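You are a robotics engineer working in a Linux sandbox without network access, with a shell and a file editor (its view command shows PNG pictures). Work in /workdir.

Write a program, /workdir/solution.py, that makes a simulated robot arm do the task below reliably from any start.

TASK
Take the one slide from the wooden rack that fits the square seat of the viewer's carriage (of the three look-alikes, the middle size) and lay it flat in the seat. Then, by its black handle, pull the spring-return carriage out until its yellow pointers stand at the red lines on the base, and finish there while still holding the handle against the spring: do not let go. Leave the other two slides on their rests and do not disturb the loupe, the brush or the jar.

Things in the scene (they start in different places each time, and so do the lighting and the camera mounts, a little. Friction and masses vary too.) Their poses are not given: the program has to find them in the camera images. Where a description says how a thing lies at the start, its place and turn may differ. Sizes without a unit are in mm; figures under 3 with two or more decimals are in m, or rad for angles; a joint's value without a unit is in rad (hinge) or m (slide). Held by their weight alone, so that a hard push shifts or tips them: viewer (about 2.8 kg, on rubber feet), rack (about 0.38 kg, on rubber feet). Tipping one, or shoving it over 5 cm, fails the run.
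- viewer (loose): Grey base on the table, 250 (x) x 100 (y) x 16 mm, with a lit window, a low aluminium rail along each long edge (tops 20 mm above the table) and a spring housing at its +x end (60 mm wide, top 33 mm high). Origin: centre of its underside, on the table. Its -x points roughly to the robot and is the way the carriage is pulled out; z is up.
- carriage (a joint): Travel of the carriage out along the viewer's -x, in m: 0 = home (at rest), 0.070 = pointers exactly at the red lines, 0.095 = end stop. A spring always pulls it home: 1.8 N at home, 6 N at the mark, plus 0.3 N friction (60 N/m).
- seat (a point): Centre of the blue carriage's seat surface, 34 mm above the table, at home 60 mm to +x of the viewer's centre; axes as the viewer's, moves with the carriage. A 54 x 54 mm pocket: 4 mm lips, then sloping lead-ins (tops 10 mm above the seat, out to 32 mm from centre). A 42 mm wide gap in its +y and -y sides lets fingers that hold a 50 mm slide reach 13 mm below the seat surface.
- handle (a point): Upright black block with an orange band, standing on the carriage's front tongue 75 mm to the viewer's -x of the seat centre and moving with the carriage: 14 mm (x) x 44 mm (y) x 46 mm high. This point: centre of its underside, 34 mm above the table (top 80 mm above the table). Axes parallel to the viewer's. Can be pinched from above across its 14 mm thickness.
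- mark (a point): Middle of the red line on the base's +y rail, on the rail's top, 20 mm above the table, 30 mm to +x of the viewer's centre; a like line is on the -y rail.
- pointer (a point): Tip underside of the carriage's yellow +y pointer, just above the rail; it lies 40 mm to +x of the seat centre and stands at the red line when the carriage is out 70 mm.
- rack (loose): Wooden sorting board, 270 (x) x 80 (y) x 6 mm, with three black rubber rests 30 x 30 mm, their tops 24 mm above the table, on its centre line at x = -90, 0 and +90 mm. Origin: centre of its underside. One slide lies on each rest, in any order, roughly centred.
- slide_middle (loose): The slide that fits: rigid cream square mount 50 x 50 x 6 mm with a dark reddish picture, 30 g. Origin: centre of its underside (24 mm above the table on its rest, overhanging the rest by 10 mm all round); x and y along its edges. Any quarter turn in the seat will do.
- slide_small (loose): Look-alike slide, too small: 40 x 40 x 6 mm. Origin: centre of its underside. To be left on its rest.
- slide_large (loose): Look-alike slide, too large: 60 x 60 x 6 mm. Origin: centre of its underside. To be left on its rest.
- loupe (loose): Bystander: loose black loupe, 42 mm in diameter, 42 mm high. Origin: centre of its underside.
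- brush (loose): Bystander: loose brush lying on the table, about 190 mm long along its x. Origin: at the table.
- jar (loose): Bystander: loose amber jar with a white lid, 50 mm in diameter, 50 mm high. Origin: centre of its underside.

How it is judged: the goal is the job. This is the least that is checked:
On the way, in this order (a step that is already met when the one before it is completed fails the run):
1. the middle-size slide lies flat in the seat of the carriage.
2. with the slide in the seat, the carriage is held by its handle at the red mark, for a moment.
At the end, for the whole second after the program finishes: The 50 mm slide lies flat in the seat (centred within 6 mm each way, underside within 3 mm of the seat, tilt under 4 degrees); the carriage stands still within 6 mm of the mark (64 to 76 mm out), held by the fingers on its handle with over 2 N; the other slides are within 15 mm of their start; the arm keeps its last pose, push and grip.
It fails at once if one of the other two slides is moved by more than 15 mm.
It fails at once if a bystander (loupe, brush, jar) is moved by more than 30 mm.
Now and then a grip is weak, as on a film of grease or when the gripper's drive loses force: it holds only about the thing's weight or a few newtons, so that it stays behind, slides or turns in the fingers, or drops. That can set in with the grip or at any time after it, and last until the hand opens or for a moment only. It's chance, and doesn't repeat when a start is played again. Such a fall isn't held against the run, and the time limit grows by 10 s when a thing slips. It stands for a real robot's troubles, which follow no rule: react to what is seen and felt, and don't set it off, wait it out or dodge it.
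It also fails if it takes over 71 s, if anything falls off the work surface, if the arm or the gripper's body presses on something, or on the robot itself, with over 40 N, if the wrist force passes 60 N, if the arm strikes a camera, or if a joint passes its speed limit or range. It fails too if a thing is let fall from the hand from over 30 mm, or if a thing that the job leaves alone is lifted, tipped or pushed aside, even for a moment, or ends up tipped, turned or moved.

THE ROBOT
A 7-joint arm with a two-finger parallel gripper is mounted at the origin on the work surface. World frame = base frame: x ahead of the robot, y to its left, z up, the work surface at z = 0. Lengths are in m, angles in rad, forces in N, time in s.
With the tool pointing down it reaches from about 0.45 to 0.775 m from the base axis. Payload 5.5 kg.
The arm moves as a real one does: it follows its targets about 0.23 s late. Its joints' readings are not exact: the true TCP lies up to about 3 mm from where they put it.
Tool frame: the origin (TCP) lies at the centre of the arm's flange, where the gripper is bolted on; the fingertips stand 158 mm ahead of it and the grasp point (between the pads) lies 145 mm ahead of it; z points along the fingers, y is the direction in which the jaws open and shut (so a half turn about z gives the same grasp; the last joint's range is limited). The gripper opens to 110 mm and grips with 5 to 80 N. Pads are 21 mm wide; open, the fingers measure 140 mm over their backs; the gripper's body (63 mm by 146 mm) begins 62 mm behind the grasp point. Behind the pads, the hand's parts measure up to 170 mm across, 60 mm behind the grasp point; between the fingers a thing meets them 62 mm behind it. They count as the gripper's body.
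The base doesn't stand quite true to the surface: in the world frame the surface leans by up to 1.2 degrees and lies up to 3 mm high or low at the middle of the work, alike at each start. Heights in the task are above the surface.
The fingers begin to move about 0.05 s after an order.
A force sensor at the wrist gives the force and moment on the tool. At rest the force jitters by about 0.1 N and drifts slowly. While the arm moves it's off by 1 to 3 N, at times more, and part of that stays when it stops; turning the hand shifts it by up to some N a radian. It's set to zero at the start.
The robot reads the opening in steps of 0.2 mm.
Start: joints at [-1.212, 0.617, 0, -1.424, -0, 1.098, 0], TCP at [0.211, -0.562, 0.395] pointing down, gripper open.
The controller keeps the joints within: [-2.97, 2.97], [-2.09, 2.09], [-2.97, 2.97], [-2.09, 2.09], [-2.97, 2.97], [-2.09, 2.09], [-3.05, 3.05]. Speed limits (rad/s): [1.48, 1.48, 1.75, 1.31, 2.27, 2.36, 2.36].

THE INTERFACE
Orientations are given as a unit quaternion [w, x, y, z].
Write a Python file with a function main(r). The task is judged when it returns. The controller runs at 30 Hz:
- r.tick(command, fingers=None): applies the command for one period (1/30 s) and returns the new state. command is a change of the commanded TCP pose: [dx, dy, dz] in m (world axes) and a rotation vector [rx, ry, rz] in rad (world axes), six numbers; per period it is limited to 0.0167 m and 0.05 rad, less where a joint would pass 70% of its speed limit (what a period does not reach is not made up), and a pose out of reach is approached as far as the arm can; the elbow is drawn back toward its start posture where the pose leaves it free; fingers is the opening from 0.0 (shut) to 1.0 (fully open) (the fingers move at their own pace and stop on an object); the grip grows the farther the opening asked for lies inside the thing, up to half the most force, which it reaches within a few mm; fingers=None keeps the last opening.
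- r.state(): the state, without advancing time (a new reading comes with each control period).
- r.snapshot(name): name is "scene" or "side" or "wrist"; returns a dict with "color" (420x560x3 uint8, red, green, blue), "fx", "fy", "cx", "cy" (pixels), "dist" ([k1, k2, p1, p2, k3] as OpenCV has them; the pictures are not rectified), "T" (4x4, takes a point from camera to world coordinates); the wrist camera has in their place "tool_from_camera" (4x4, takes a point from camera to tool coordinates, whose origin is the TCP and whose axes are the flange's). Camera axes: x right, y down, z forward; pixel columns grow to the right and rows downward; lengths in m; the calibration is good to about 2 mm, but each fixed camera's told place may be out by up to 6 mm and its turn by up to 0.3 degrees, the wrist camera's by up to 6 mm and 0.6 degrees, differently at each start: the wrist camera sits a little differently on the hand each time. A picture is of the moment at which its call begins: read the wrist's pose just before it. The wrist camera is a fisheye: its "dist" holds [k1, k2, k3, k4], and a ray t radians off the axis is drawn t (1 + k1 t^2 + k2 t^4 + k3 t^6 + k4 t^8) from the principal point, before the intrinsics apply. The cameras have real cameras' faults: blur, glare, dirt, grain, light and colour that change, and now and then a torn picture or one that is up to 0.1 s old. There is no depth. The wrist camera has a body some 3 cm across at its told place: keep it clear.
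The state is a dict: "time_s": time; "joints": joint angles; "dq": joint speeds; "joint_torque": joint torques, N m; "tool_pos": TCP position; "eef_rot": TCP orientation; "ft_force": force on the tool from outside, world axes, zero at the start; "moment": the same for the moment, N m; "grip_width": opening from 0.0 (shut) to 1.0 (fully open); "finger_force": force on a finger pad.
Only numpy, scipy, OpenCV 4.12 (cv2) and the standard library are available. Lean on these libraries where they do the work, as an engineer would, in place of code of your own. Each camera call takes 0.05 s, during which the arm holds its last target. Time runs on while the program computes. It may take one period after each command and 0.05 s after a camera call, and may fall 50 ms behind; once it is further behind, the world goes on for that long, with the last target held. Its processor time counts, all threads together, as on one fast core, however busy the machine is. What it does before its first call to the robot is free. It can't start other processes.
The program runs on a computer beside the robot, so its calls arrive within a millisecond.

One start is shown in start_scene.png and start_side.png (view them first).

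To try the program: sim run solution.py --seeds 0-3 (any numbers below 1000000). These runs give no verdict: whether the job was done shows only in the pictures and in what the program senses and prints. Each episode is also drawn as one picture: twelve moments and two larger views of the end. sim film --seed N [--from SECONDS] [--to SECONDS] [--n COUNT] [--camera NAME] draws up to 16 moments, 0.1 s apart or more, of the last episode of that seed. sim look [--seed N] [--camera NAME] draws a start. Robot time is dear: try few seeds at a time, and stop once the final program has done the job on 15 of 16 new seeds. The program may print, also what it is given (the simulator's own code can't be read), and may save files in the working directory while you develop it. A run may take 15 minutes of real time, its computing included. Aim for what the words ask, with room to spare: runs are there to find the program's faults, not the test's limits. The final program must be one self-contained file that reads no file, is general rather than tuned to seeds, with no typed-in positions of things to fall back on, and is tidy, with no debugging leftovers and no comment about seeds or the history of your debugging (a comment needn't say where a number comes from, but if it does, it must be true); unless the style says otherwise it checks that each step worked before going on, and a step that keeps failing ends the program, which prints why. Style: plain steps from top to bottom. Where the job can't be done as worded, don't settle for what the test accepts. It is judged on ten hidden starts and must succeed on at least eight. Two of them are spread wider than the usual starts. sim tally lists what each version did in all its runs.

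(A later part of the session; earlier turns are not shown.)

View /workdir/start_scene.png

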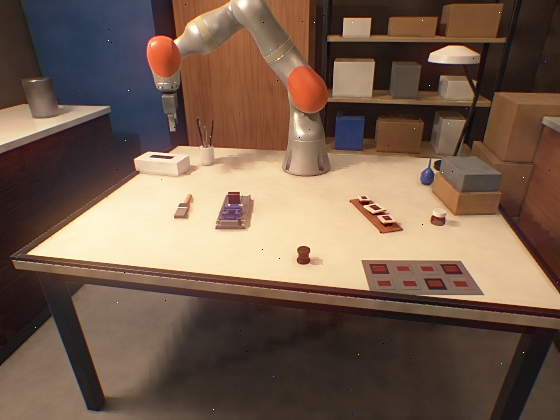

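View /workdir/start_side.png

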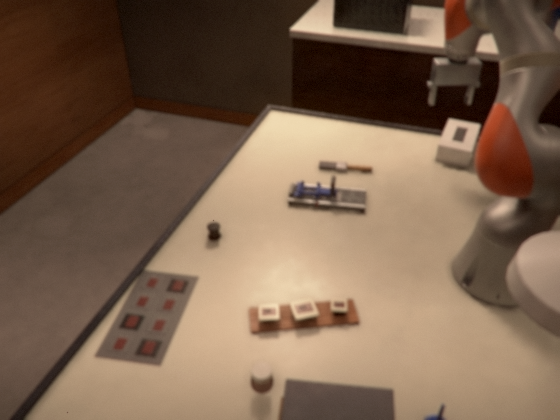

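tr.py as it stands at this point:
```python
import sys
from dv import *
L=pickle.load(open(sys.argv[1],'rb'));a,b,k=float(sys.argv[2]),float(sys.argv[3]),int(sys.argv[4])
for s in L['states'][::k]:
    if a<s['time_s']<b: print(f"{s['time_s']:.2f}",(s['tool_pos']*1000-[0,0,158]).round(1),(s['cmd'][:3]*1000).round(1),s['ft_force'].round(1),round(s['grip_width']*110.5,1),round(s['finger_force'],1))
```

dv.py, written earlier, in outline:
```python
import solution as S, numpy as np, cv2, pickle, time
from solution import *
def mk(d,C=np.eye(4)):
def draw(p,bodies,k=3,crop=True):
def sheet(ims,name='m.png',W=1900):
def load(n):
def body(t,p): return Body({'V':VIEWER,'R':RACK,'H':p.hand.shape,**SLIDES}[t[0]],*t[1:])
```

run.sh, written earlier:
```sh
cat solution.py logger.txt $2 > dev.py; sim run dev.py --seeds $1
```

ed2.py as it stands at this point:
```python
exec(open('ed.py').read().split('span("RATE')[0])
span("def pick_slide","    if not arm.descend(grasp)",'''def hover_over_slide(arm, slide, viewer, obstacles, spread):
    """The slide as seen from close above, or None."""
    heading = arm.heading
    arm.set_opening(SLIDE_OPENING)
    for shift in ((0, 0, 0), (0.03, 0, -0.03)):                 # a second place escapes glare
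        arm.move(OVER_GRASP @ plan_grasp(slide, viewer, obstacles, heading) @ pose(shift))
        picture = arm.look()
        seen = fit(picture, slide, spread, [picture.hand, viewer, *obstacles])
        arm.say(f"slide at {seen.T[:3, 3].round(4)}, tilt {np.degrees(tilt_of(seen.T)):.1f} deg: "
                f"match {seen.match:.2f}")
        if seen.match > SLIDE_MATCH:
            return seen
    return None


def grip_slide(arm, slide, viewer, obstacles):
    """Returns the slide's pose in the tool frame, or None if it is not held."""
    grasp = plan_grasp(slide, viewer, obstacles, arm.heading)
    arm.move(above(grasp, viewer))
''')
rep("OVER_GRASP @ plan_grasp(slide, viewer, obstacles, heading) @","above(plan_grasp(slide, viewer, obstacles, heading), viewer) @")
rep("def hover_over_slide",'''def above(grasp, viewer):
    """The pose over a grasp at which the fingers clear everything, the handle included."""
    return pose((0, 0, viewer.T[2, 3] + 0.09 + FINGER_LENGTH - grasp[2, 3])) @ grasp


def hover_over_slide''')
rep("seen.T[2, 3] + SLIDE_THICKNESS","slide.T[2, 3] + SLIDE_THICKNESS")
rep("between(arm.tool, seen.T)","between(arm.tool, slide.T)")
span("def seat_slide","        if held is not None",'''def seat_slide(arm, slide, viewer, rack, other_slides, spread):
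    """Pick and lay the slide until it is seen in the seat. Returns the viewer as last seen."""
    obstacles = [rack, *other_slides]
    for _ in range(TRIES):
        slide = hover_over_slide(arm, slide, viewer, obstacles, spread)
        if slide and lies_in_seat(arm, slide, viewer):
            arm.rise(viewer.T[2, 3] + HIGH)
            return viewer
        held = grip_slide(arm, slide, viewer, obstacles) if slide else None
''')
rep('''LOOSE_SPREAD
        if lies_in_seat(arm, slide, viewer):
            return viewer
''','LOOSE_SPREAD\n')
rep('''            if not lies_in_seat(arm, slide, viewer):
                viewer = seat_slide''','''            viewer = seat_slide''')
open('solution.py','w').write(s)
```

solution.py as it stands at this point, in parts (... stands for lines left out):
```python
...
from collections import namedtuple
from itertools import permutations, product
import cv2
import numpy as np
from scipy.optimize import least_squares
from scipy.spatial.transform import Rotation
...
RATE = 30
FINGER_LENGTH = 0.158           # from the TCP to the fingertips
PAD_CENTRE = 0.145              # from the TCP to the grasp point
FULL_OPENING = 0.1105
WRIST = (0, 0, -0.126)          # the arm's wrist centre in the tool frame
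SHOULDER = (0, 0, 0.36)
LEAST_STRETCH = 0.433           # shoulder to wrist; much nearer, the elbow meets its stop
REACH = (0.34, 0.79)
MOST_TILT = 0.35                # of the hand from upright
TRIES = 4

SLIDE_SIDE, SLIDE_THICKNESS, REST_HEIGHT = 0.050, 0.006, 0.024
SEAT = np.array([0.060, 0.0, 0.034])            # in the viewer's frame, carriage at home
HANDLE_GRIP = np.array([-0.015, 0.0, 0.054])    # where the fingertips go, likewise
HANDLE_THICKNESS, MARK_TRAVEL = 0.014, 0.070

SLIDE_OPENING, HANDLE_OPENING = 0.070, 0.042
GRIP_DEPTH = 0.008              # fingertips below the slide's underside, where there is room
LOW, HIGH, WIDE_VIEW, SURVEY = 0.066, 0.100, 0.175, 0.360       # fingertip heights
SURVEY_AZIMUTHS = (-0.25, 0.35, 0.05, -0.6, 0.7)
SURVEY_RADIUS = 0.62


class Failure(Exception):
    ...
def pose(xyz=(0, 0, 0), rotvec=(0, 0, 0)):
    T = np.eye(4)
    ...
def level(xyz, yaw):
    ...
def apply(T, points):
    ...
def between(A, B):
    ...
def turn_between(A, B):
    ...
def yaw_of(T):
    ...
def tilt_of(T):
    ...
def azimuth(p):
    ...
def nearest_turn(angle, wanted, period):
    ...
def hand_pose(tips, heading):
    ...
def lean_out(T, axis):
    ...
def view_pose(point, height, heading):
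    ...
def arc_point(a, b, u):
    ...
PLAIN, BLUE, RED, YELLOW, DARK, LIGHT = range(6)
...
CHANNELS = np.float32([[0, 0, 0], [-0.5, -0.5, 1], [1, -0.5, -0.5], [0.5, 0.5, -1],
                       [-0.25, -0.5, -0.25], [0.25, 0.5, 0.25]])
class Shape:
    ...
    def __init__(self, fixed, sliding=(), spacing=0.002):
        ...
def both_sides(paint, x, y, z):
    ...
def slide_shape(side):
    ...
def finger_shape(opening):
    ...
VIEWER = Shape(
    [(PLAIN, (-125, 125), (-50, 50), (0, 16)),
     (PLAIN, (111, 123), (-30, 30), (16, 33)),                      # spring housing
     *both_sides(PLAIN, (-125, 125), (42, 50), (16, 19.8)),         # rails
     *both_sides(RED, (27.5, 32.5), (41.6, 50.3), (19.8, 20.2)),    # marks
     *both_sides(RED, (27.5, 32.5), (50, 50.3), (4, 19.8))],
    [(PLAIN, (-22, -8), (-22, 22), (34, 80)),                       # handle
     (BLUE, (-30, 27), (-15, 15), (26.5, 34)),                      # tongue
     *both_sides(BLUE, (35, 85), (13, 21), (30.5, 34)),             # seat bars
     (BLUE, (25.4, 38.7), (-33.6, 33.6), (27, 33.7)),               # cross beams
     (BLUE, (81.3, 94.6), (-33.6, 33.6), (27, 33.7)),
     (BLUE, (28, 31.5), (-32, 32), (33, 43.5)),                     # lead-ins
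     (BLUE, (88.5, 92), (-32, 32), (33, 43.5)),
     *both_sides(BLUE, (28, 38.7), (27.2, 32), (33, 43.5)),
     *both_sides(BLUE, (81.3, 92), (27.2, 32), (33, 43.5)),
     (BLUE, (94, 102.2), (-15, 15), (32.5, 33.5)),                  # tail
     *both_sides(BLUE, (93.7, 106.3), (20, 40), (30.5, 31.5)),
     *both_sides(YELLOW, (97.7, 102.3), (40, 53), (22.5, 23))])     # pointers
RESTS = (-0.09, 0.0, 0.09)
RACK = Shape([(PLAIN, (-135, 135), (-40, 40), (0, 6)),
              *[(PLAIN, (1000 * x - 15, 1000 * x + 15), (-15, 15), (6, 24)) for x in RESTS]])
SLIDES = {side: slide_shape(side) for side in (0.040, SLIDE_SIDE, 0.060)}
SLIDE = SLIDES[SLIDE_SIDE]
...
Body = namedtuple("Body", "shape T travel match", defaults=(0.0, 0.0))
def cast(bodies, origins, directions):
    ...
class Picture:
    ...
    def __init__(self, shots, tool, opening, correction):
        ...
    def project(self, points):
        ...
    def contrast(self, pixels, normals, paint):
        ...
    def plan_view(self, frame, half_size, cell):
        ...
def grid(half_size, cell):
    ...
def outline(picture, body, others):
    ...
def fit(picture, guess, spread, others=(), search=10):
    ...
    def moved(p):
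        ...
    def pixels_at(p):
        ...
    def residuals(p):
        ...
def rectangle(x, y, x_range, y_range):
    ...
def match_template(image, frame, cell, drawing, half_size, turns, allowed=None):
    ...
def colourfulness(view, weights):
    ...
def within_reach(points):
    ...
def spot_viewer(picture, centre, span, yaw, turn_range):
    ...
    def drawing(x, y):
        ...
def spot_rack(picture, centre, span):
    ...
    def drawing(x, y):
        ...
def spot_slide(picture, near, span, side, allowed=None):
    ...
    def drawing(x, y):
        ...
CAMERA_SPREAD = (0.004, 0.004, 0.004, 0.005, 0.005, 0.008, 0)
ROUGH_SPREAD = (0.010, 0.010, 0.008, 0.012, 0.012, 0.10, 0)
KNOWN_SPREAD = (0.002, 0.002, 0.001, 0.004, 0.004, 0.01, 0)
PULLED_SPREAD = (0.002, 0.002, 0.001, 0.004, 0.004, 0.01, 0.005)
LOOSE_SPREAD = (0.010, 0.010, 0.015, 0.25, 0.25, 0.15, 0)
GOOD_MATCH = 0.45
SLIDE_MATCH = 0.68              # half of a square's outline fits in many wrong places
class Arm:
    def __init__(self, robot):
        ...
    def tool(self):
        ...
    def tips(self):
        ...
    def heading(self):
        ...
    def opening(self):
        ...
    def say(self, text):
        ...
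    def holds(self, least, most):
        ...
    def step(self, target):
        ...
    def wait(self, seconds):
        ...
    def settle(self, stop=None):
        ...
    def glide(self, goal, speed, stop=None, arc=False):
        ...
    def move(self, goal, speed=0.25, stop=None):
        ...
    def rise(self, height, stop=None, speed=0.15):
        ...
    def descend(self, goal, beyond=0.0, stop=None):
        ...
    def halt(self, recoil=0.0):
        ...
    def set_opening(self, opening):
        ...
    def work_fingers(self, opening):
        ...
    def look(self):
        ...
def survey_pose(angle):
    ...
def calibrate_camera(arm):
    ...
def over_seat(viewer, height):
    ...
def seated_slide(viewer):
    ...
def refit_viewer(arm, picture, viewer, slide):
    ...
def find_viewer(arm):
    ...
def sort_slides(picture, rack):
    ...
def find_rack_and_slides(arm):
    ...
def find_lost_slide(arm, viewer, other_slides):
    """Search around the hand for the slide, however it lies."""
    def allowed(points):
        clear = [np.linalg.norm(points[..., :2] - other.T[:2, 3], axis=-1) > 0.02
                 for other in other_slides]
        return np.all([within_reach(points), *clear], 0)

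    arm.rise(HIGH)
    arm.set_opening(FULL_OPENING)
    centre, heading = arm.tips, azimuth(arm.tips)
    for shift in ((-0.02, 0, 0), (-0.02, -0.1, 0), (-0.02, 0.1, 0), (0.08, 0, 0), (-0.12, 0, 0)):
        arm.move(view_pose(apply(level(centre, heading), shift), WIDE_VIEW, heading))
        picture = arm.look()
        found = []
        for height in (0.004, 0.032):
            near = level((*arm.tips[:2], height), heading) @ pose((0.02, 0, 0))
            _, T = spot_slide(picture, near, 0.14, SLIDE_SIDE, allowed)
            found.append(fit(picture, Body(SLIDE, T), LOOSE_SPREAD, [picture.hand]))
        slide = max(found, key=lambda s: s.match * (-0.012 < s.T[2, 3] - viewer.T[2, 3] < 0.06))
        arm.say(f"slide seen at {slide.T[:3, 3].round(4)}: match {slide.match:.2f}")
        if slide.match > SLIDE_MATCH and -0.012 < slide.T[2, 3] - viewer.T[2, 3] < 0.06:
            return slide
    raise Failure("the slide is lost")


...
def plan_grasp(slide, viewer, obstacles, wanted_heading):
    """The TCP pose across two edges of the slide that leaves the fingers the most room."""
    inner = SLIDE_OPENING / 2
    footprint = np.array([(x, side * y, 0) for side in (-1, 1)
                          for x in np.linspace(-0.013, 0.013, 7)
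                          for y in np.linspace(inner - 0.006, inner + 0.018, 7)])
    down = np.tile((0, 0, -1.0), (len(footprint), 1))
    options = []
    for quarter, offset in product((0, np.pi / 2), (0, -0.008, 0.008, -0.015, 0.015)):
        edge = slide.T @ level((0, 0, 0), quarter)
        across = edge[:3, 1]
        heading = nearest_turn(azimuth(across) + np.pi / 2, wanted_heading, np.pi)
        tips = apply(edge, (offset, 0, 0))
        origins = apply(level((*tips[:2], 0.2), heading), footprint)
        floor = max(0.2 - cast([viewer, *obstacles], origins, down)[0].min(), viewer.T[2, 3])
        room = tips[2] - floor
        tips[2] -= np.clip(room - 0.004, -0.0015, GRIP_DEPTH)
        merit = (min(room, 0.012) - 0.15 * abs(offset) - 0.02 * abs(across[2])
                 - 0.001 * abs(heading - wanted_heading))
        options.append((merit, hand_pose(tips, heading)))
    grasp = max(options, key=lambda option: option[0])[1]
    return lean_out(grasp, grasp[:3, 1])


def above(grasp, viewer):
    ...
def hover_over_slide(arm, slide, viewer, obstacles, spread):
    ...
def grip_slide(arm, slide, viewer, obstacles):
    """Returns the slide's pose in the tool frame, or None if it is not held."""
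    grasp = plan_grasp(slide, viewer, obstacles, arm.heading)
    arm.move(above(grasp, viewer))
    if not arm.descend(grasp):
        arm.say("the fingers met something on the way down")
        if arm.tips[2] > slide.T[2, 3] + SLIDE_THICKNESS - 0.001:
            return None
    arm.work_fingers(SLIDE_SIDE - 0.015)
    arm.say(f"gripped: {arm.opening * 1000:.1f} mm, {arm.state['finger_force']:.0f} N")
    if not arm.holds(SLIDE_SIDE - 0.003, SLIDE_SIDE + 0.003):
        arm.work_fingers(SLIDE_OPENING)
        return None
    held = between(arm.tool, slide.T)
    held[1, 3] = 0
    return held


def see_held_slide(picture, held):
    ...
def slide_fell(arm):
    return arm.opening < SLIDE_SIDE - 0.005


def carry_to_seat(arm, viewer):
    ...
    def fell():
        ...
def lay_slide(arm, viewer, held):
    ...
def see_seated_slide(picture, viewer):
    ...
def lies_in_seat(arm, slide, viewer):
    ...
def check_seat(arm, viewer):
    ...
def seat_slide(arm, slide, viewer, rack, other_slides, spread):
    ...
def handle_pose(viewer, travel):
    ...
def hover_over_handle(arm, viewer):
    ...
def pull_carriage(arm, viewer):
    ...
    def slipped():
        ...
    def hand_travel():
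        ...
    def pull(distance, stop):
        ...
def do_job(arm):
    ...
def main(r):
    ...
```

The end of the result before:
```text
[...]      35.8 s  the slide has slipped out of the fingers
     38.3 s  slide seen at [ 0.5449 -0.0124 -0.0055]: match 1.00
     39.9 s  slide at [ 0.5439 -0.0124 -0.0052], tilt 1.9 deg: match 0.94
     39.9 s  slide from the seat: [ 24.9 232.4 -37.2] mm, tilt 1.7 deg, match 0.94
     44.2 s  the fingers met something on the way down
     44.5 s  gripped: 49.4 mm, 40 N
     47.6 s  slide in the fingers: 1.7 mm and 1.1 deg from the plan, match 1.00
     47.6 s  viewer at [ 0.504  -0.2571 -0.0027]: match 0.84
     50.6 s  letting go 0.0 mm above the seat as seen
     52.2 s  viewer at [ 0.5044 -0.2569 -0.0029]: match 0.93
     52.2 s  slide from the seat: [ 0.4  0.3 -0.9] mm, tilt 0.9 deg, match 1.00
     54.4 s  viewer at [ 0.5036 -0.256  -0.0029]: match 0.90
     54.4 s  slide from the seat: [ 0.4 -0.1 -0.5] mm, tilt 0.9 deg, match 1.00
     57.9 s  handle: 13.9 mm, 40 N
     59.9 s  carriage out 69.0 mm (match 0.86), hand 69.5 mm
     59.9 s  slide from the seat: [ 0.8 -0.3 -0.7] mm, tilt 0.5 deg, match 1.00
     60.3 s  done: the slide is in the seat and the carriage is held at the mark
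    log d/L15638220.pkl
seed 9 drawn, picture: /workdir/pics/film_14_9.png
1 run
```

```bash
cd /workdir; python3 tr.py d/L15638220.pkl 25.3 27.3 2; echo; python3 tr.py d/L15638220.pkl 33.5 36 2; echo;  python3 tr.py d/L15638220.pkl 43.9 45 2; python3 -c "
from dv import *
show('d/L15638220.pkl',k=4,sel=[7,9,11,12])"
```

View /workdir/m.png

View /workdir/pics/film_12_8.png

```text
25.32 [541.2  -7.6   5.8] [ 0.   0.  -0.5] [-0.2 -0.2  0.1] 70.1 0.0
25.38 [541.2  -7.6   4.7] [ 0.   0.  -0.4] [-0.5  0.   0.2] 70.1 0.0
25.45 [541.2  -7.6   3.6] [ 0.   0.  -0.4] [-0.2 -0.1  0.4] 70.1 0.0
25.52 [541.2  -7.6   2.5] [ 0.   0.  -0.4] [ 0.2 -0.3  0.2] 70.1 0.0
25.58 [541.2  -7.6   1.6] [ 0.   0.  -0.4] [-0.3 -0.4  0.1] 70.1 0.0
25.65 [541.2  -7.6   0.7] [ 0.   0.  -0.3] [-0.1 -0.3  0. ] 70.1 0.0
25.72 [541.2  -7.6  -0.1] [ 0.   0.  -0.3] [ 0.2 -0.6 -0.2] 70.1 0.0
25.78 [541.2  -7.6  -0.9] [ 0.   0.  -0.3] [-0.4 -0.5 -0. ] 70.1 0.0
25.85 [541.2  -7.6  -1.6] [ 0.   0.  -0.3] [-0.4 -0.3 -0.3] 70.1 0.0
25.92 [541.2  -7.6  -2.3] [ 0.   0.  -0.3] [-0.2 -0.2 -0.3] 70.1 0.0
25.98 [541.2  -7.6  -2.8] [ 0.   0.  -0.2] [-2.9  0.3 20.9] 70.1 10.3
26.05 [541.3  -7.6  -2.9] [0. 0. 0.] [-4.4  0.4 26.7] 70.1 13.6
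26.12 [541.2  -7.6  -2.1] [0. 0. 0.] [ 0.  -0.4  0.2] 70.1 0.0
26.18 [541.2  -7.6  -1.7] [0. 0. 0.] [ 0.  -0.2  0.2] 70.1 0.0
26.25 [541.2  -7.7  -1.8] [0. 0. 0.] [-0.4 -0.3 -0.2] 70.1 0.0
26.32 [541.1  -7.7  -2. ] [0. 0. 0.] [-0.2 -0.3 -0.2] 70.1 0.0
26.38 [541.1  -7.7  -2.1] [0. 0. 0.] [-0.5 -0.3 -0.2] 70.1 0.0
26.45 [541.1  -7.7  -2.2] [ 0.   0.  -0.2] [-0.  -0.3 -0.1] 70.1 0.0
26.52 [541.1  -7.7  -2.3] [ 0.   0.  -0.3] [-0.3 -0.2  0.2] 70.1 0.0
26.58 [541.1  -7.7  -2.6] [ 0.   0.  -0.3] [-0.3 -0.  -0.1] 70.1 0.0
26.65 [541.1  -7.7  -2.8] [ 0.   0.  -0.3] [-2.1  0.2 15. ] 70.1 7.6
26.72 [541.2  -7.7  -2.8] [0. 0. 0.] [-3.1  0.4 17. ] 70.1 8.9
26.78 [541.1  -7.7  -1.9] [0. 0. 0.] [-0.7 -0.3  0.3] 70.1 0.0
26.85 [541.1  -7.7  -1.5] [0. 0. 0.] [-0.1  0.1  0.3] 70.1 0.0
26.92 [541.1  -7.7  -1.7] [0. 0. 0.] [-0.1 -0.3  0.1] 70.1 0.0
26.98 [541.1  -7.7  -1.9] [0. 0. 0.] [-0.4 -0.   0.1] 70.1 0.0
27.05 [541.1  -7.7  -2.1] [0. 0. 0.] [-0.3 -0.3  0. ] 70.1 0.0
27.12 [541.1  -7.7  -2.2] [0.  0.  0.7] [-0.3 -0.3  0.1] 70.1 0.0
27.18 [541.1  -7.7  -2.1] [0.  0.  3.1] [-0.2 -0.3 -0.5] 70.1 0.0
27.25 [541.   -7.7  -1.2] [0.  0.  4.9] [-0.5  0.1 -1.2] 70.1 0.0

33.57 [541.   -7.5   2.8] [ 0.   0.  -0.3] [-0.6  0.5 -0.2] 70.1 0.0
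33.63 [541.   -7.5   2. ] [ 0.   0.  -0.3] [-0.3  0.5 -0.3] 70.1 0.0
33.70 [541.   -7.5   1.2] [ 0.   0.  -0.3] [-0.3  0.5 -0. ] 70.1 0.0
33.77 [541.   -7.5   0.4] [ 0.   0.  -0.3] [-0.5  0.3  0.3] 70.1 0.0
33.83 [541.   -7.5  -0.3] [ 0.   0.  -0.3] [-0.5  0.4  0.1] 70.1 0.0
33.90 [541.   -7.5  -0.9] [ 0.   0.  -0.2] [-0.3  0.1  0.1] 70.1 0.0
33.97 [541.   -7.5  -1.5] [ 0.   0.  -0.2] [-0.7  0.2  0.2] 70.1 0.0
34.03 [541.   -7.5  -2.1] [ 0.   0.  -0.2] [-0.8  0.6 -0.2] 70.1 0.0
34.10 [541.   -7.5  -2.6] [ 0.   0.  -0.1] [-0.8  0.1  0.6] 70.1 0.4
34.17 [541.1  -7.5  -2.8] [-0.  -0.   7.2] [-6.3 -0.8 27.4] 70.1 13.8
34.23 [541.1  -7.5  -2.4] [ 0.   0.  -5.5] [-0.8  0.1 -1.1] 70.1 0.0
34.30 [541.1  -7.5  -1.5] [0. 0. 0.] [-0.4  0.5  0.6] 70.1 0.0
34.37 [541.1  -7.5  -1.5] [0. 0. 0.] [-0.4  0.3  0. ] 70.1 0.0
34.43 [541.   -7.5  -1.7] [0. 0. 0.] [-0.9  0.4 -0.3] 70.1 0.0
34.50 [541.   -7.5  -1.9] [0. 0. 0.] [-0.5  0.4 -0.4] 70.1 0.0
34.57 [541.   -7.5  -2.1] [0. 0. 0.] [-0.5  0.5 -0.4] 70.1 0.0
34.63 [541.   -7.5  -2.1] [ 0.   0.  -0.2] [-0.6  0.4  0. ] 70.1 0.0
34.70 [541.   -7.5  -2.3] [ 0.   0.  -0.2] [-0.3  0.4 -0.3] 70.1 0.0
34.77 [541.   -7.5  -2.4] [ 0.   0.  -0.2] [-0.5  0.5 -0.1] 70.1 0.0
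34.83 [541.   -7.5  -2.7] [ 0.   0.  -0.2] [-2.3 -0.2 11.7] 70.1 6.0
34.90 [541.1  -7.5  -2.7] [0. 0. 0.] [-3.1 -0.4 12.2] 70.1 6.5
34.97 [541.   -7.5  -1.8] [0. 0. 0.] [-0.6  0.6  0.4] 70.1 0.0
35.03 [541.   -7.5  -1.3] [0. 0. 0.] [-0.3  0.6 -0.1] 70.1 0.0
35.10 [541.   -7.5  -1.5] [0. 0. 0.] [-0.6  0.5 -0.2] 70.1 0.0
35.17 [541.   -7.5  -1.7] [0. 0. 0.] [-0.6  0.8 -0. ] 70.1 0.0
35.23 [541.   -7.5  -1.9] [0. 0. 0.] [-0.5  0.5 -0.3] 70.1 0.0
35.30 [541.   -7.5  -2. ] [0. 0. 0.] [-0.5  0.3 -0.3] 70.1 0.0
35.37 [541.   -7.5  -2.1] [0. 0. 0.] [-0.5  0.  -0.3] 61.0 0.0
35.43 [541.   -7.5  -2.2] [0. 0. 0.] [-1.1  0.7  1.2] 49.4 40.0
35.50 [541.   -7.5  -2.2] [0. 0. 0.] [-1.1  0.6  1.7] 49.4 40.0
35.57 [541.   -7.5  -2.2] [0.  0.  0.5] [-1.2  0.5  2.3] 49.4 40.0
35.63 [541.   -7.5  -2.1] [0.  0.  2.1] [-0.7  0.5 -1.2] 49.9 7.1
35.70 [540.9  -7.5  -1.5] [0.  0.  3.4] [-0.3  0.6 -1.3] 49.9 2.7
35.77 [540.9  -7.5   0.5] [0.  0.  4.3] [-0.8  0.5 -1.5] 49.9 2.6
35.83 [540.9  -7.5   4.2] [0.  0.  4.8] [-1.   1.1 -1.1] 44.9 0.0
35.90 [541.   -7.5   9.5] [-0.  -0.  -9.4] [-0.8  0.8  2.1] 37.4 0.0
35.97 [541.2  -7.5  11.5] [0. 0. 0.] [-0.8  1.1  1.7] 35.5 0.0

43.92 [543.8 -12.4  -2.3] [ 0.   0.  -5.5] [-0.9  0.8 -1.3] 70.1 0.0
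43.98 [543.8 -12.4  -1.4] [0. 0. 0.] [-0.4  0.4  0.2] 70.1 0.0
44.05 [543.8 -12.4  -1.4] [0. 0. 0.] [-0.2  0.4 -0.2] 70.1 0.0
44.12 [543.8 -12.4  -1.6] [0. 0. 0.] [-0.4  0.4 -0.4] 70.1 0.0
44.18 [543.8 -12.4  -1.9] [0. 0. 0.] [-0.5  0.1 -0.6] 70.1 0.0
44.25 [543.8 -12.4  -2. ] [0. 0. 0.] [-0.5  0.3 -0.6] 70.1 0.0
44.32 [543.8 -12.4  -2.1] [0. 0. 0.] [-0.3  0.  -0.6] 68.4 0.0
44.38 [543.7 -12.4  -2.2] [0. 0. 0.] [ 0.1 -1.1 -0.5] 50.2 0.3
44.45 [543.8 -12.4  -2.2] [0. 0. 0.] [-0.9  0.8  1.6] 49.4 40.0
44.52 [543.8 -12.4  -2.2] [0. 0. 0.] [-0.9  0.4  2.1] 49.4 40.0
44.58 [543.8 -12.4  -2.2] [0.  0.  1.4] [-1.2  0.6  1.5] 49.4 40.0
44.65 [543.7 -12.4  -2. ] [0.  0.  2.8] [-0.2  0.4 -1.2] 49.4 40.0
44.72 [543.7 -12.4  -0.7] [0.  0.  3.9] [-0.3  0.  -1.9] 49.4 40.0
44.78 [543.7 -12.4   2.1] [0.  0.  4.6] [-0.4  0.3 -1.6] 49.4 40.0
44.85 [543.7 -12.4   6.7] [0.  0.  4.9] [ 0.2  0.4 -1.4] 49.4 40.0
44.92 [543.8 -12.4  13. ] [0.  0.  4.8] [-0.2  0.5 -0.7] 49.4 40.0
44.98 [543.9 -12.4  20.6] [0.  0.  4.3] [-0.9 -0.4 -1.5] 49.4 40.0
```

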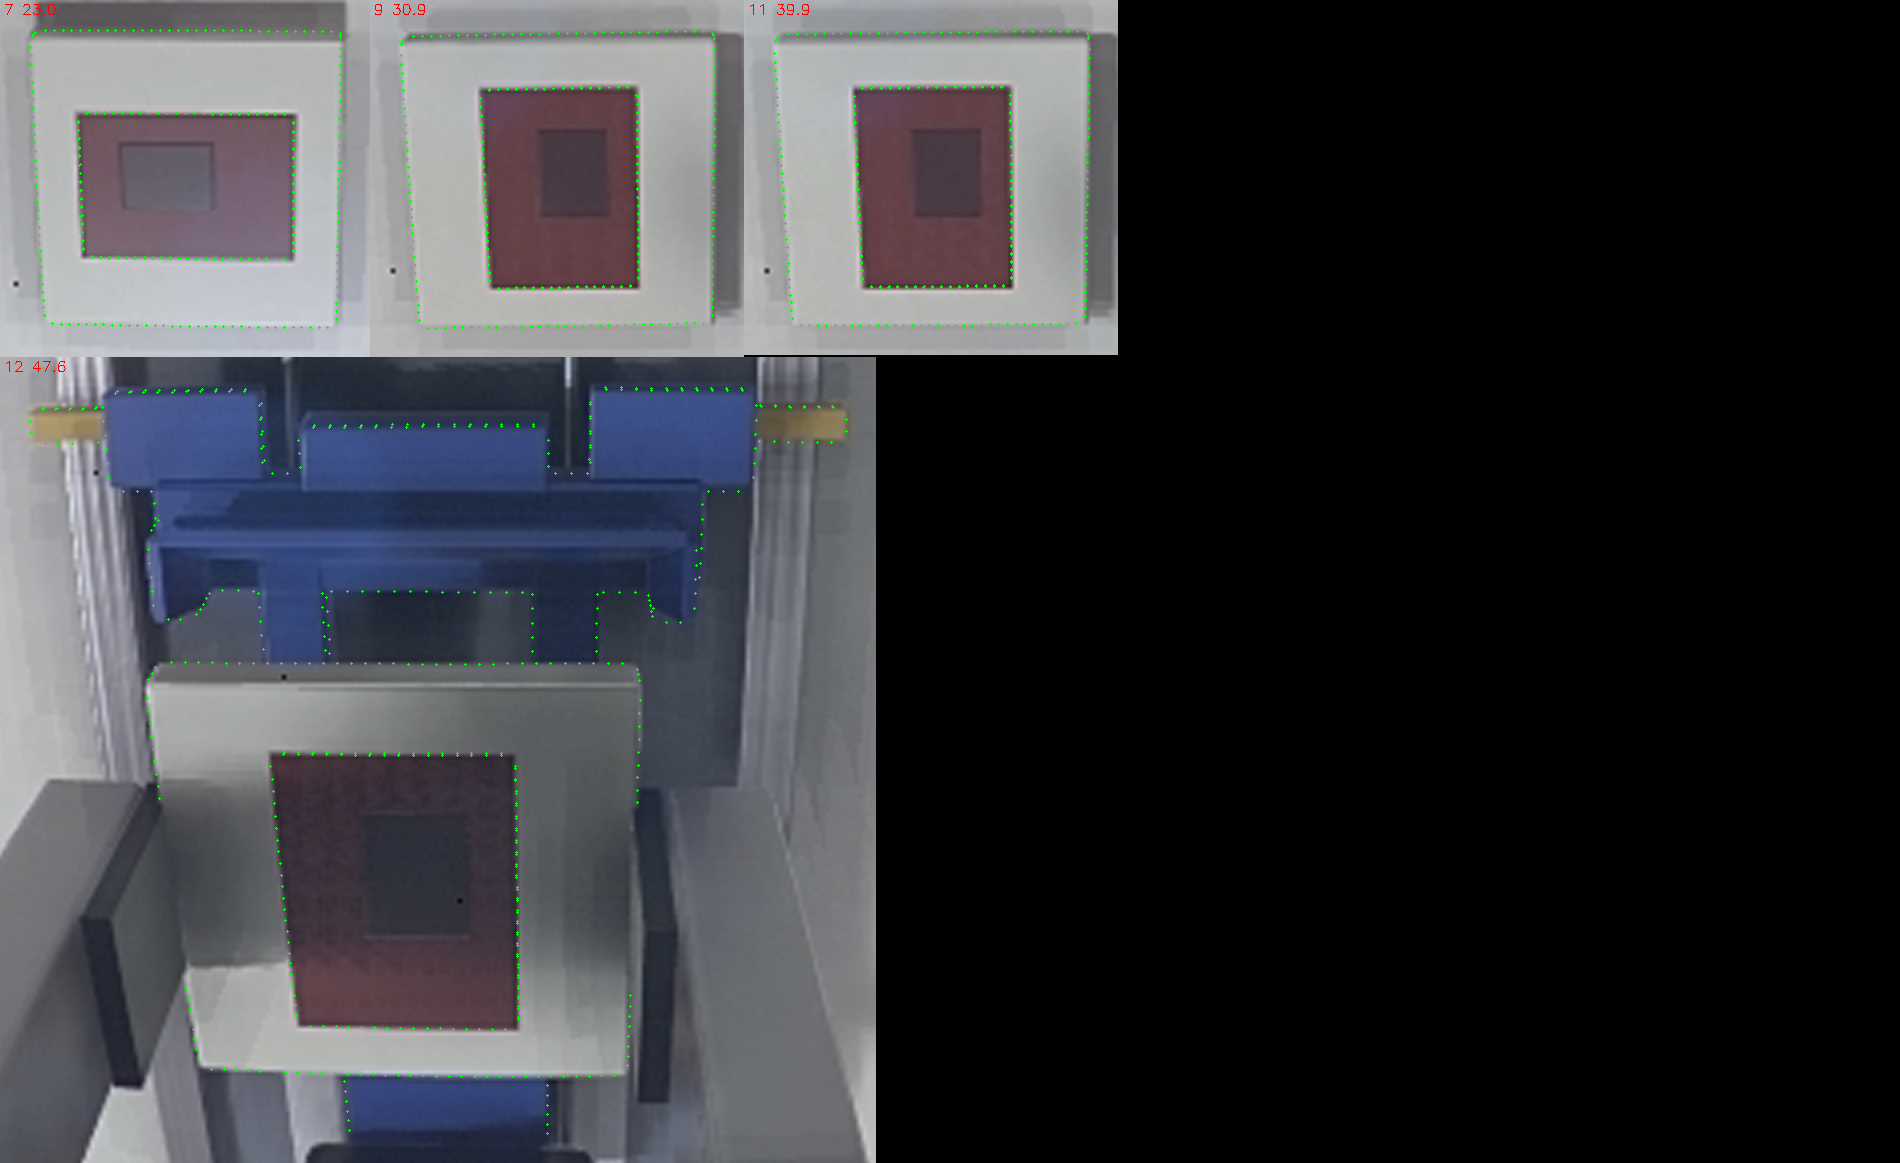

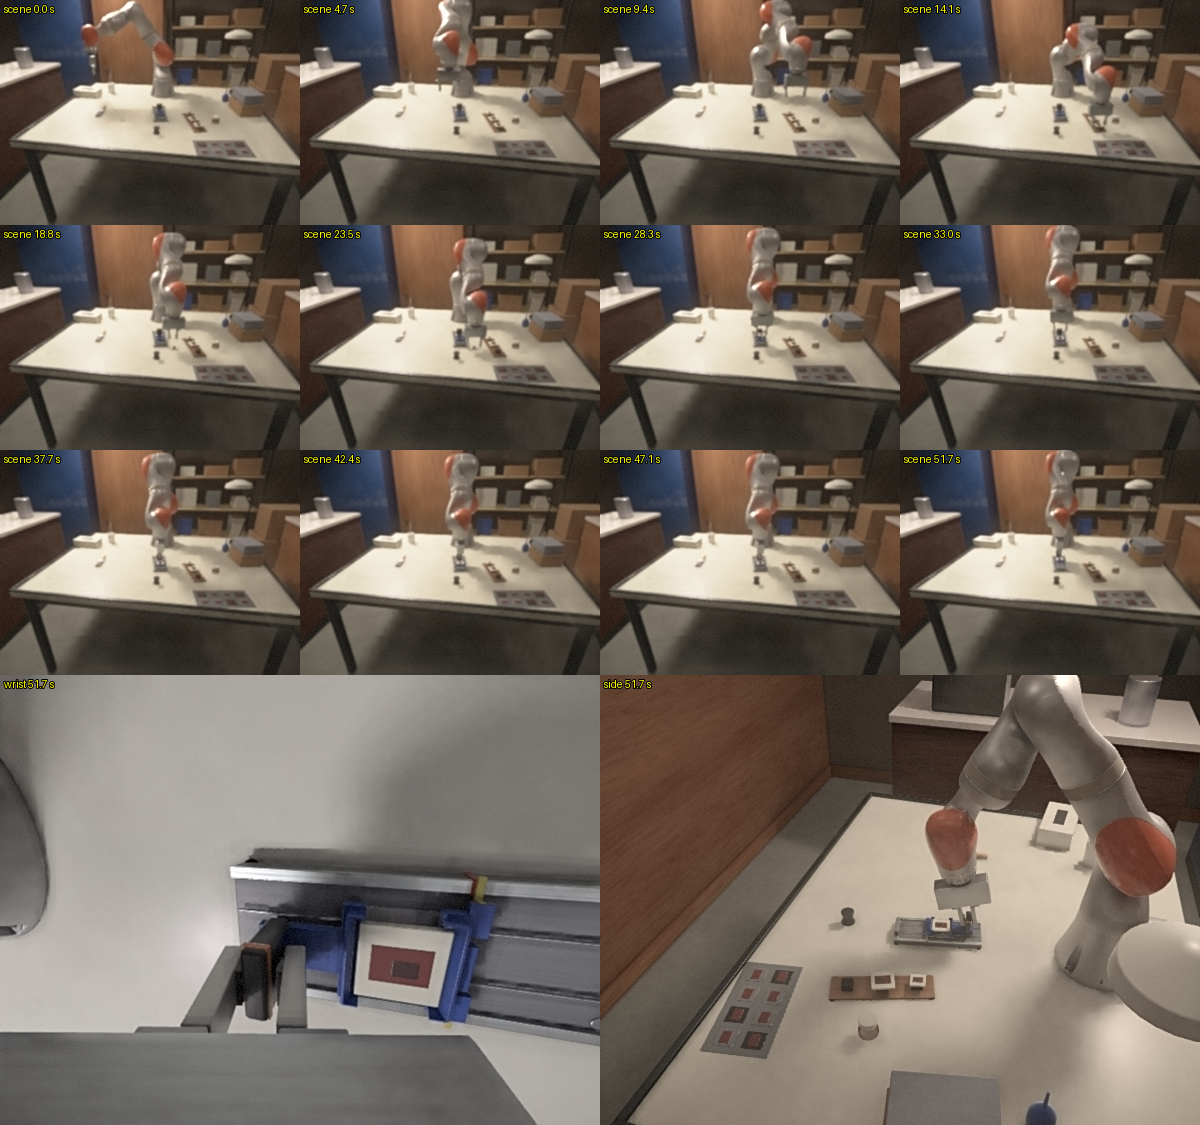

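```bash
cd /workdir; cat > ed2.py <<'E'
exec(open('ed.py').read().split('span("RATE')[0])
rep('''    footprint = np.array([(x, side * y, 0) for side in (-1, 1)
                          for x in np.linspace(-0.013, 0.013, 7)
                          for y in np.linspace(inner - 0.006, inner + 0.018, 7)])
''','''    fingers = [(x, side * y, 0) for side in (-1, 1) for x in np.linspace(-0.013, 0.013, 7)
               for y in np.linspace(inner - 0.006, inner + 0.018, 7)]
    body = product(np.linspace(-0.034, 0.034, 7), np.linspace(-0.087, 0.087, 15), [0.073])
    footprint = np.array([*fingers, *body])
    table = viewer.T[2, 3]
''')
rep('''origins, down)[0].min(), viewer.T[2, 3])''','''origins, down)[0].min(), table)''')
rep('''        tips[2] -= np.clip(room - 0.004, -0.0015, GRIP_DEPTH)
''','''        tips[2] = max(tips[2] - np.clip(room - 0.004, -0.0015, GRIP_DEPTH), table + 0.0012)
''')
rep("if arm.tips[2] > slide.T[2, 3] + SLIDE_THICKNESS - 0.001:","if arm.tips[2] > max(slide.T[2, 3], viewer.T[2, 3]) + SLIDE_THICKNESS - 0.002:")
rep("arm.work_fingers(SLIDE_SIDE - 0.015)","arm.work_fingers(SLIDE_SQUEEZE)")
rep("return arm.opening < SLIDE_SIDE - 0.005","return arm.opening < SLIDE_SQUEEZE + 0.002")
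rep("SLIDE_OPENING, HANDLE_OPENING = 0.070, 0.042","SLIDE_OPENING, SLIDE_SQUEEZE, HANDLE_OPENING = 0.070, 0.038, 0.042")
span("        found = []\n","    raise Failure(\"the slide is lost",'''        found = []
        for height in (0.004, 0.032):
            near = level((*arm.tips[:2], height), heading) @ pose((0.02, 0, 0))
            _, T = spot_slide(picture, near, 0.14, SLIDE_SIDE, allowed)
            slide = fit(picture, Body(SLIDE, T), LOOSE_SPREAD, [picture.hand])
            arm.say(f"slide seen at {slide.T[:3, 3].round(4)}: match {slide.match:.2f}")
            # A slide of another size would seem to lie far too high or too low.
            if slide.match > SLIDE_MATCH and -0.02 < slide.T[2, 3] - viewer.T[2, 3] < 0.055:
                found.append(slide)
        if found:
            return max(found, key=lambda body: body.match)
''')
open('solution.py','w').write(s)
E
python3 ed2.py
mkinj(){ cat > $1 <<E
_I=dict(t=None,h=None)
def _inject(st,f):
    if st is None: return f
    w=st['grip_width']*110.5;t=st['time_s']
    if _I['t'] is None and 47<w<52 and st['finger_force']>30: _I['t']=t
    if _I['t'] and $2<t-_I['t']<$2+0.15: return 0.48
    return f
E
}
mkinj i3.txt 2.55; mkinj i4.txt 0.45; mkinj i5.txt 2.8
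sh run.sh 11 i4.txt; sh run.sh 2 i3.txt; sh run.sh 5 i5.txt
```

```text
seed 11: ran (41.13 s, 0.33 s of it while the program computed)
  peaks (forces smoothed over 0.04 s; joint_speed as a share of its limit): {'wrist_N': 7.14, 'joint_speed': 0.55}
  printed:
      2.9 s  finger pads: match 0.98
      3.6 s  viewer from above: score 0.89
      5.6 s  viewer at [ 0.4797 -0.27   -0.0026]: match 0.96
      8.6 s  rack from above: score 0.84
     10.2 s  slides: 60 mm match 0.97, 50 mm match 1.00, 40 mm match 1.00
     11.5 s  slide at [0.5497 0.1923 0.0209], tilt 0.3 deg: match 0.95
     11.5 s  slide from the seat: [-144.   460.   -11.3] mm, tilt 0.2 deg, match 0.95
     15.2 s  gripped: 49.4 mm, 40 N
     15.9 s  the slide has slipped out of the fingers
     17.8 s  slide seen at [0.5498 0.1931 0.0181]: match 1.00
     17.8 s  slide seen at [0.5499 0.1931 0.0187]: match 1.00
     19.2 s  slide at [0.5505 0.193  0.0206], tilt 0.9 deg: match 0.95
     19.2 s  slide from the seat: [-143.4  460.9  -11.7] mm, tilt 0.8 deg, match 0.95
     22.9 s  gripped: 49.4 mm, 40 N
     27.1 s  slide in the fingers: 0.2 mm and 0.2 deg from the plan, match 0.95
     27.1 s  viewer at [ 0.4797 -0.2699 -0.0028]: match 0.92
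     30.1 s  letting go 0.1 mm above the seat as seen
     31.8 s  viewer at [ 0.4796 -0.2701 -0.0024]: match 0.92
     31.8 s  slide from the seat: [ 0.3  0.1 -0.9] mm, tilt 0.6 deg, match 1.00
     34.0 s  viewer at [ 0.4797 -0.2689 -0.0021]: match 0.86
     34.0 s  slide from the seat: [ 0.5 -0.2 -0.8] mm, tilt 0.7 deg, match 0.99
     37.5 s  handle: 13.9 mm, 40 N
     39.5 s  carriage out 69.1 mm (match 0.87), hand 69.5 mm
     39.5 s  slide from the seat: [ 1.1 -0.6 -1.1] mm, tilt 0.5 deg, match 1.00
     39.8 s  done: the slide is in the seat and the carriage is held at the mark
    log d/L15743360.pkl
seed 11 drawn, picture: /workdir/pics/film_15_11.png
1 run
seed 2: ran (43.1 s, 0.33 s of it while the program computed)
  peaks (forces smoothed over 0.04 s; joint_speed as a share of its limit): {'wrist_N': 8.1, 'joint_speed': 0.55}
  printed:
      2.9 s  finger pads: match 0.99
      3.6 s  viewer from above: score 0.87
      5.4 s  viewer at [ 0.5826 -0.1107 -0.003 ]: match 0.95
      7.9 s  rack from above: score 0.82
      9.6 s  slides: 60 mm match 0.95, 40 mm match 1.00, 50 mm match 1.00
     11.2 s  slide at [0.6037 0.2389 0.0204], tilt 0.1 deg: match 0.98
     11.2 s  slide from the seat: [-139.9  341.1  -10.6] mm, tilt 0.2 deg, match 0.98
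     14.8 s  gripped: 49.4 mm, 40 N
     17.6 s  the slide has slipped out of the fingers
     19.8 s  slide seen at [ 0.6511 -0.0412 -0.009 ]: match 1.00
     19.8 s  slide seen at [ 0.6514 -0.0414 -0.0082]: match 1.00
     22.0 s  slide at [ 0.6508 -0.0429 -0.0077], tilt 1.2 deg: match 1.00
     22.0 s  slide from the seat: [-14.1  84.5 -38.5] mm, tilt 1.1 deg, match 1.00
     25.9 s  gripped: 49.2 mm, 40 N
     29.2 s  slide in the fingers: 3.4 mm and 0.5 deg from the plan, match 0.99
     29.2 s  viewer at [ 0.5827 -0.1112 -0.0034]: match 0.86
     32.1 s  letting go 0.1 mm above the seat as seen
     33.7 s  viewer at [ 0.5826 -0.1109 -0.0033]: match 0.86
     33.7 s  slide from the seat: [ 0.2  0.2 -0.8] mm, tilt 0.7 deg, match 1.00
     36.0 s  viewer at [ 0.5822 -0.1101 -0.0034]: match 0.91
     36.0 s  slide from the seat: [ 0.4 -0.4 -1. ] mm, tilt 0.3 deg, match 1.00
     39.5 s  handle: 13.9 mm, 40 N
     41.5 s  carriage out 69.1 mm (match 0.89), hand 69.5 mm
     41.5 s  slide from the seat: [ 0.8 -0.4 -0.7] mm, tilt 0.5 deg, match 1.00
     41.8 s  done: the slide is in the seat and the carriage is held at the mark
    log d/L15797299.pkl
seed 2 drawn, picture: /workdir/pics/film_16_2.png
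1 run
seed 5: ran (42.13 s, 0.53 s of it while the program computed)
  peaks (forces smoothed over 0.04 s; joint_speed as a share of its limit): {'wrist_N': 26.34, 'joint_speed': 0.51}
  printed:
      2.9 s  finger pads: match 0.99
      3.6 s  viewer from above: score 0.89
      5.4 s  viewer at [ 0.5244 -0.151  -0.0025]: match 0.95
      8.0 s  rack from above: score 0.85
      9.8 s  slides: 40 mm match 0.95, 50 mm match 1.00, 60 mm match 1.00
     11.3 s  slide at [0.5765 0.1803 0.0204], tilt 0.2 deg: match 0.95
     11.3 s  slide from the seat: [-60.2 335.4 -11.7] mm, tilt 0.1 deg, match 0.95
     14.9 s  gripped: 49.4 mm, 40 N
     18.0 s  the slide has slipped out of the fingers
     19.8 s  slide seen at [ 0.5853 -0.1415  0.0331]: match 0.96
     19.8 s  slide seen at [ 0.5853 -0.1415  0.0332]: match 0.95
     21.3 s  slide at [ 0.5878 -0.1424  0.0408], tilt 15.3 deg: match 0.82
     21.3 s  slide from the seat: [ 1.1 18.5  9.5] mm, tilt 15.3 deg, match 0.82
     24.9 s  gripped: 47.8 mm, 40 N
     26.7 s  slide in the fingers: 4.2 mm and 3.6 deg from the plan, match 0.95
     26.7 s  viewer at [ 0.5241 -0.1513 -0.003 ]: match 0.98
     30.3 s  letting go 0.1 mm above the seat as seen
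     32.7 s  viewer at [ 0.5248 -0.1491 -0.0027]: match 0.96
     32.7 s  slide from the seat: [ 0.3  1.  -1. ] mm, tilt 0.7 deg, match 1.00
     35.0 s  viewer at [ 0.5242 -0.1492 -0.003 ]: match 0.92
     35.0 s  slide from the seat: [ 0.9  0.6 -1.4] mm, tilt 0.6 deg, match 1.00
     38.5 s  handle: 13.9 mm, 40 N
     40.5 s  carriage out 69.1 mm (match 0.87), hand 69.5 mm
     40.5 s  slide from the seat: [ 1.3  0.5 -0.8] mm, tilt 0.3 deg, match 1.00
     40.8 s  done: the slide is in the seat and the carriage is held at the mark
    log d/L15849652.pkl
seed 5 drawn, picture: /workdir/pics/film_17_5.png
1 run
```

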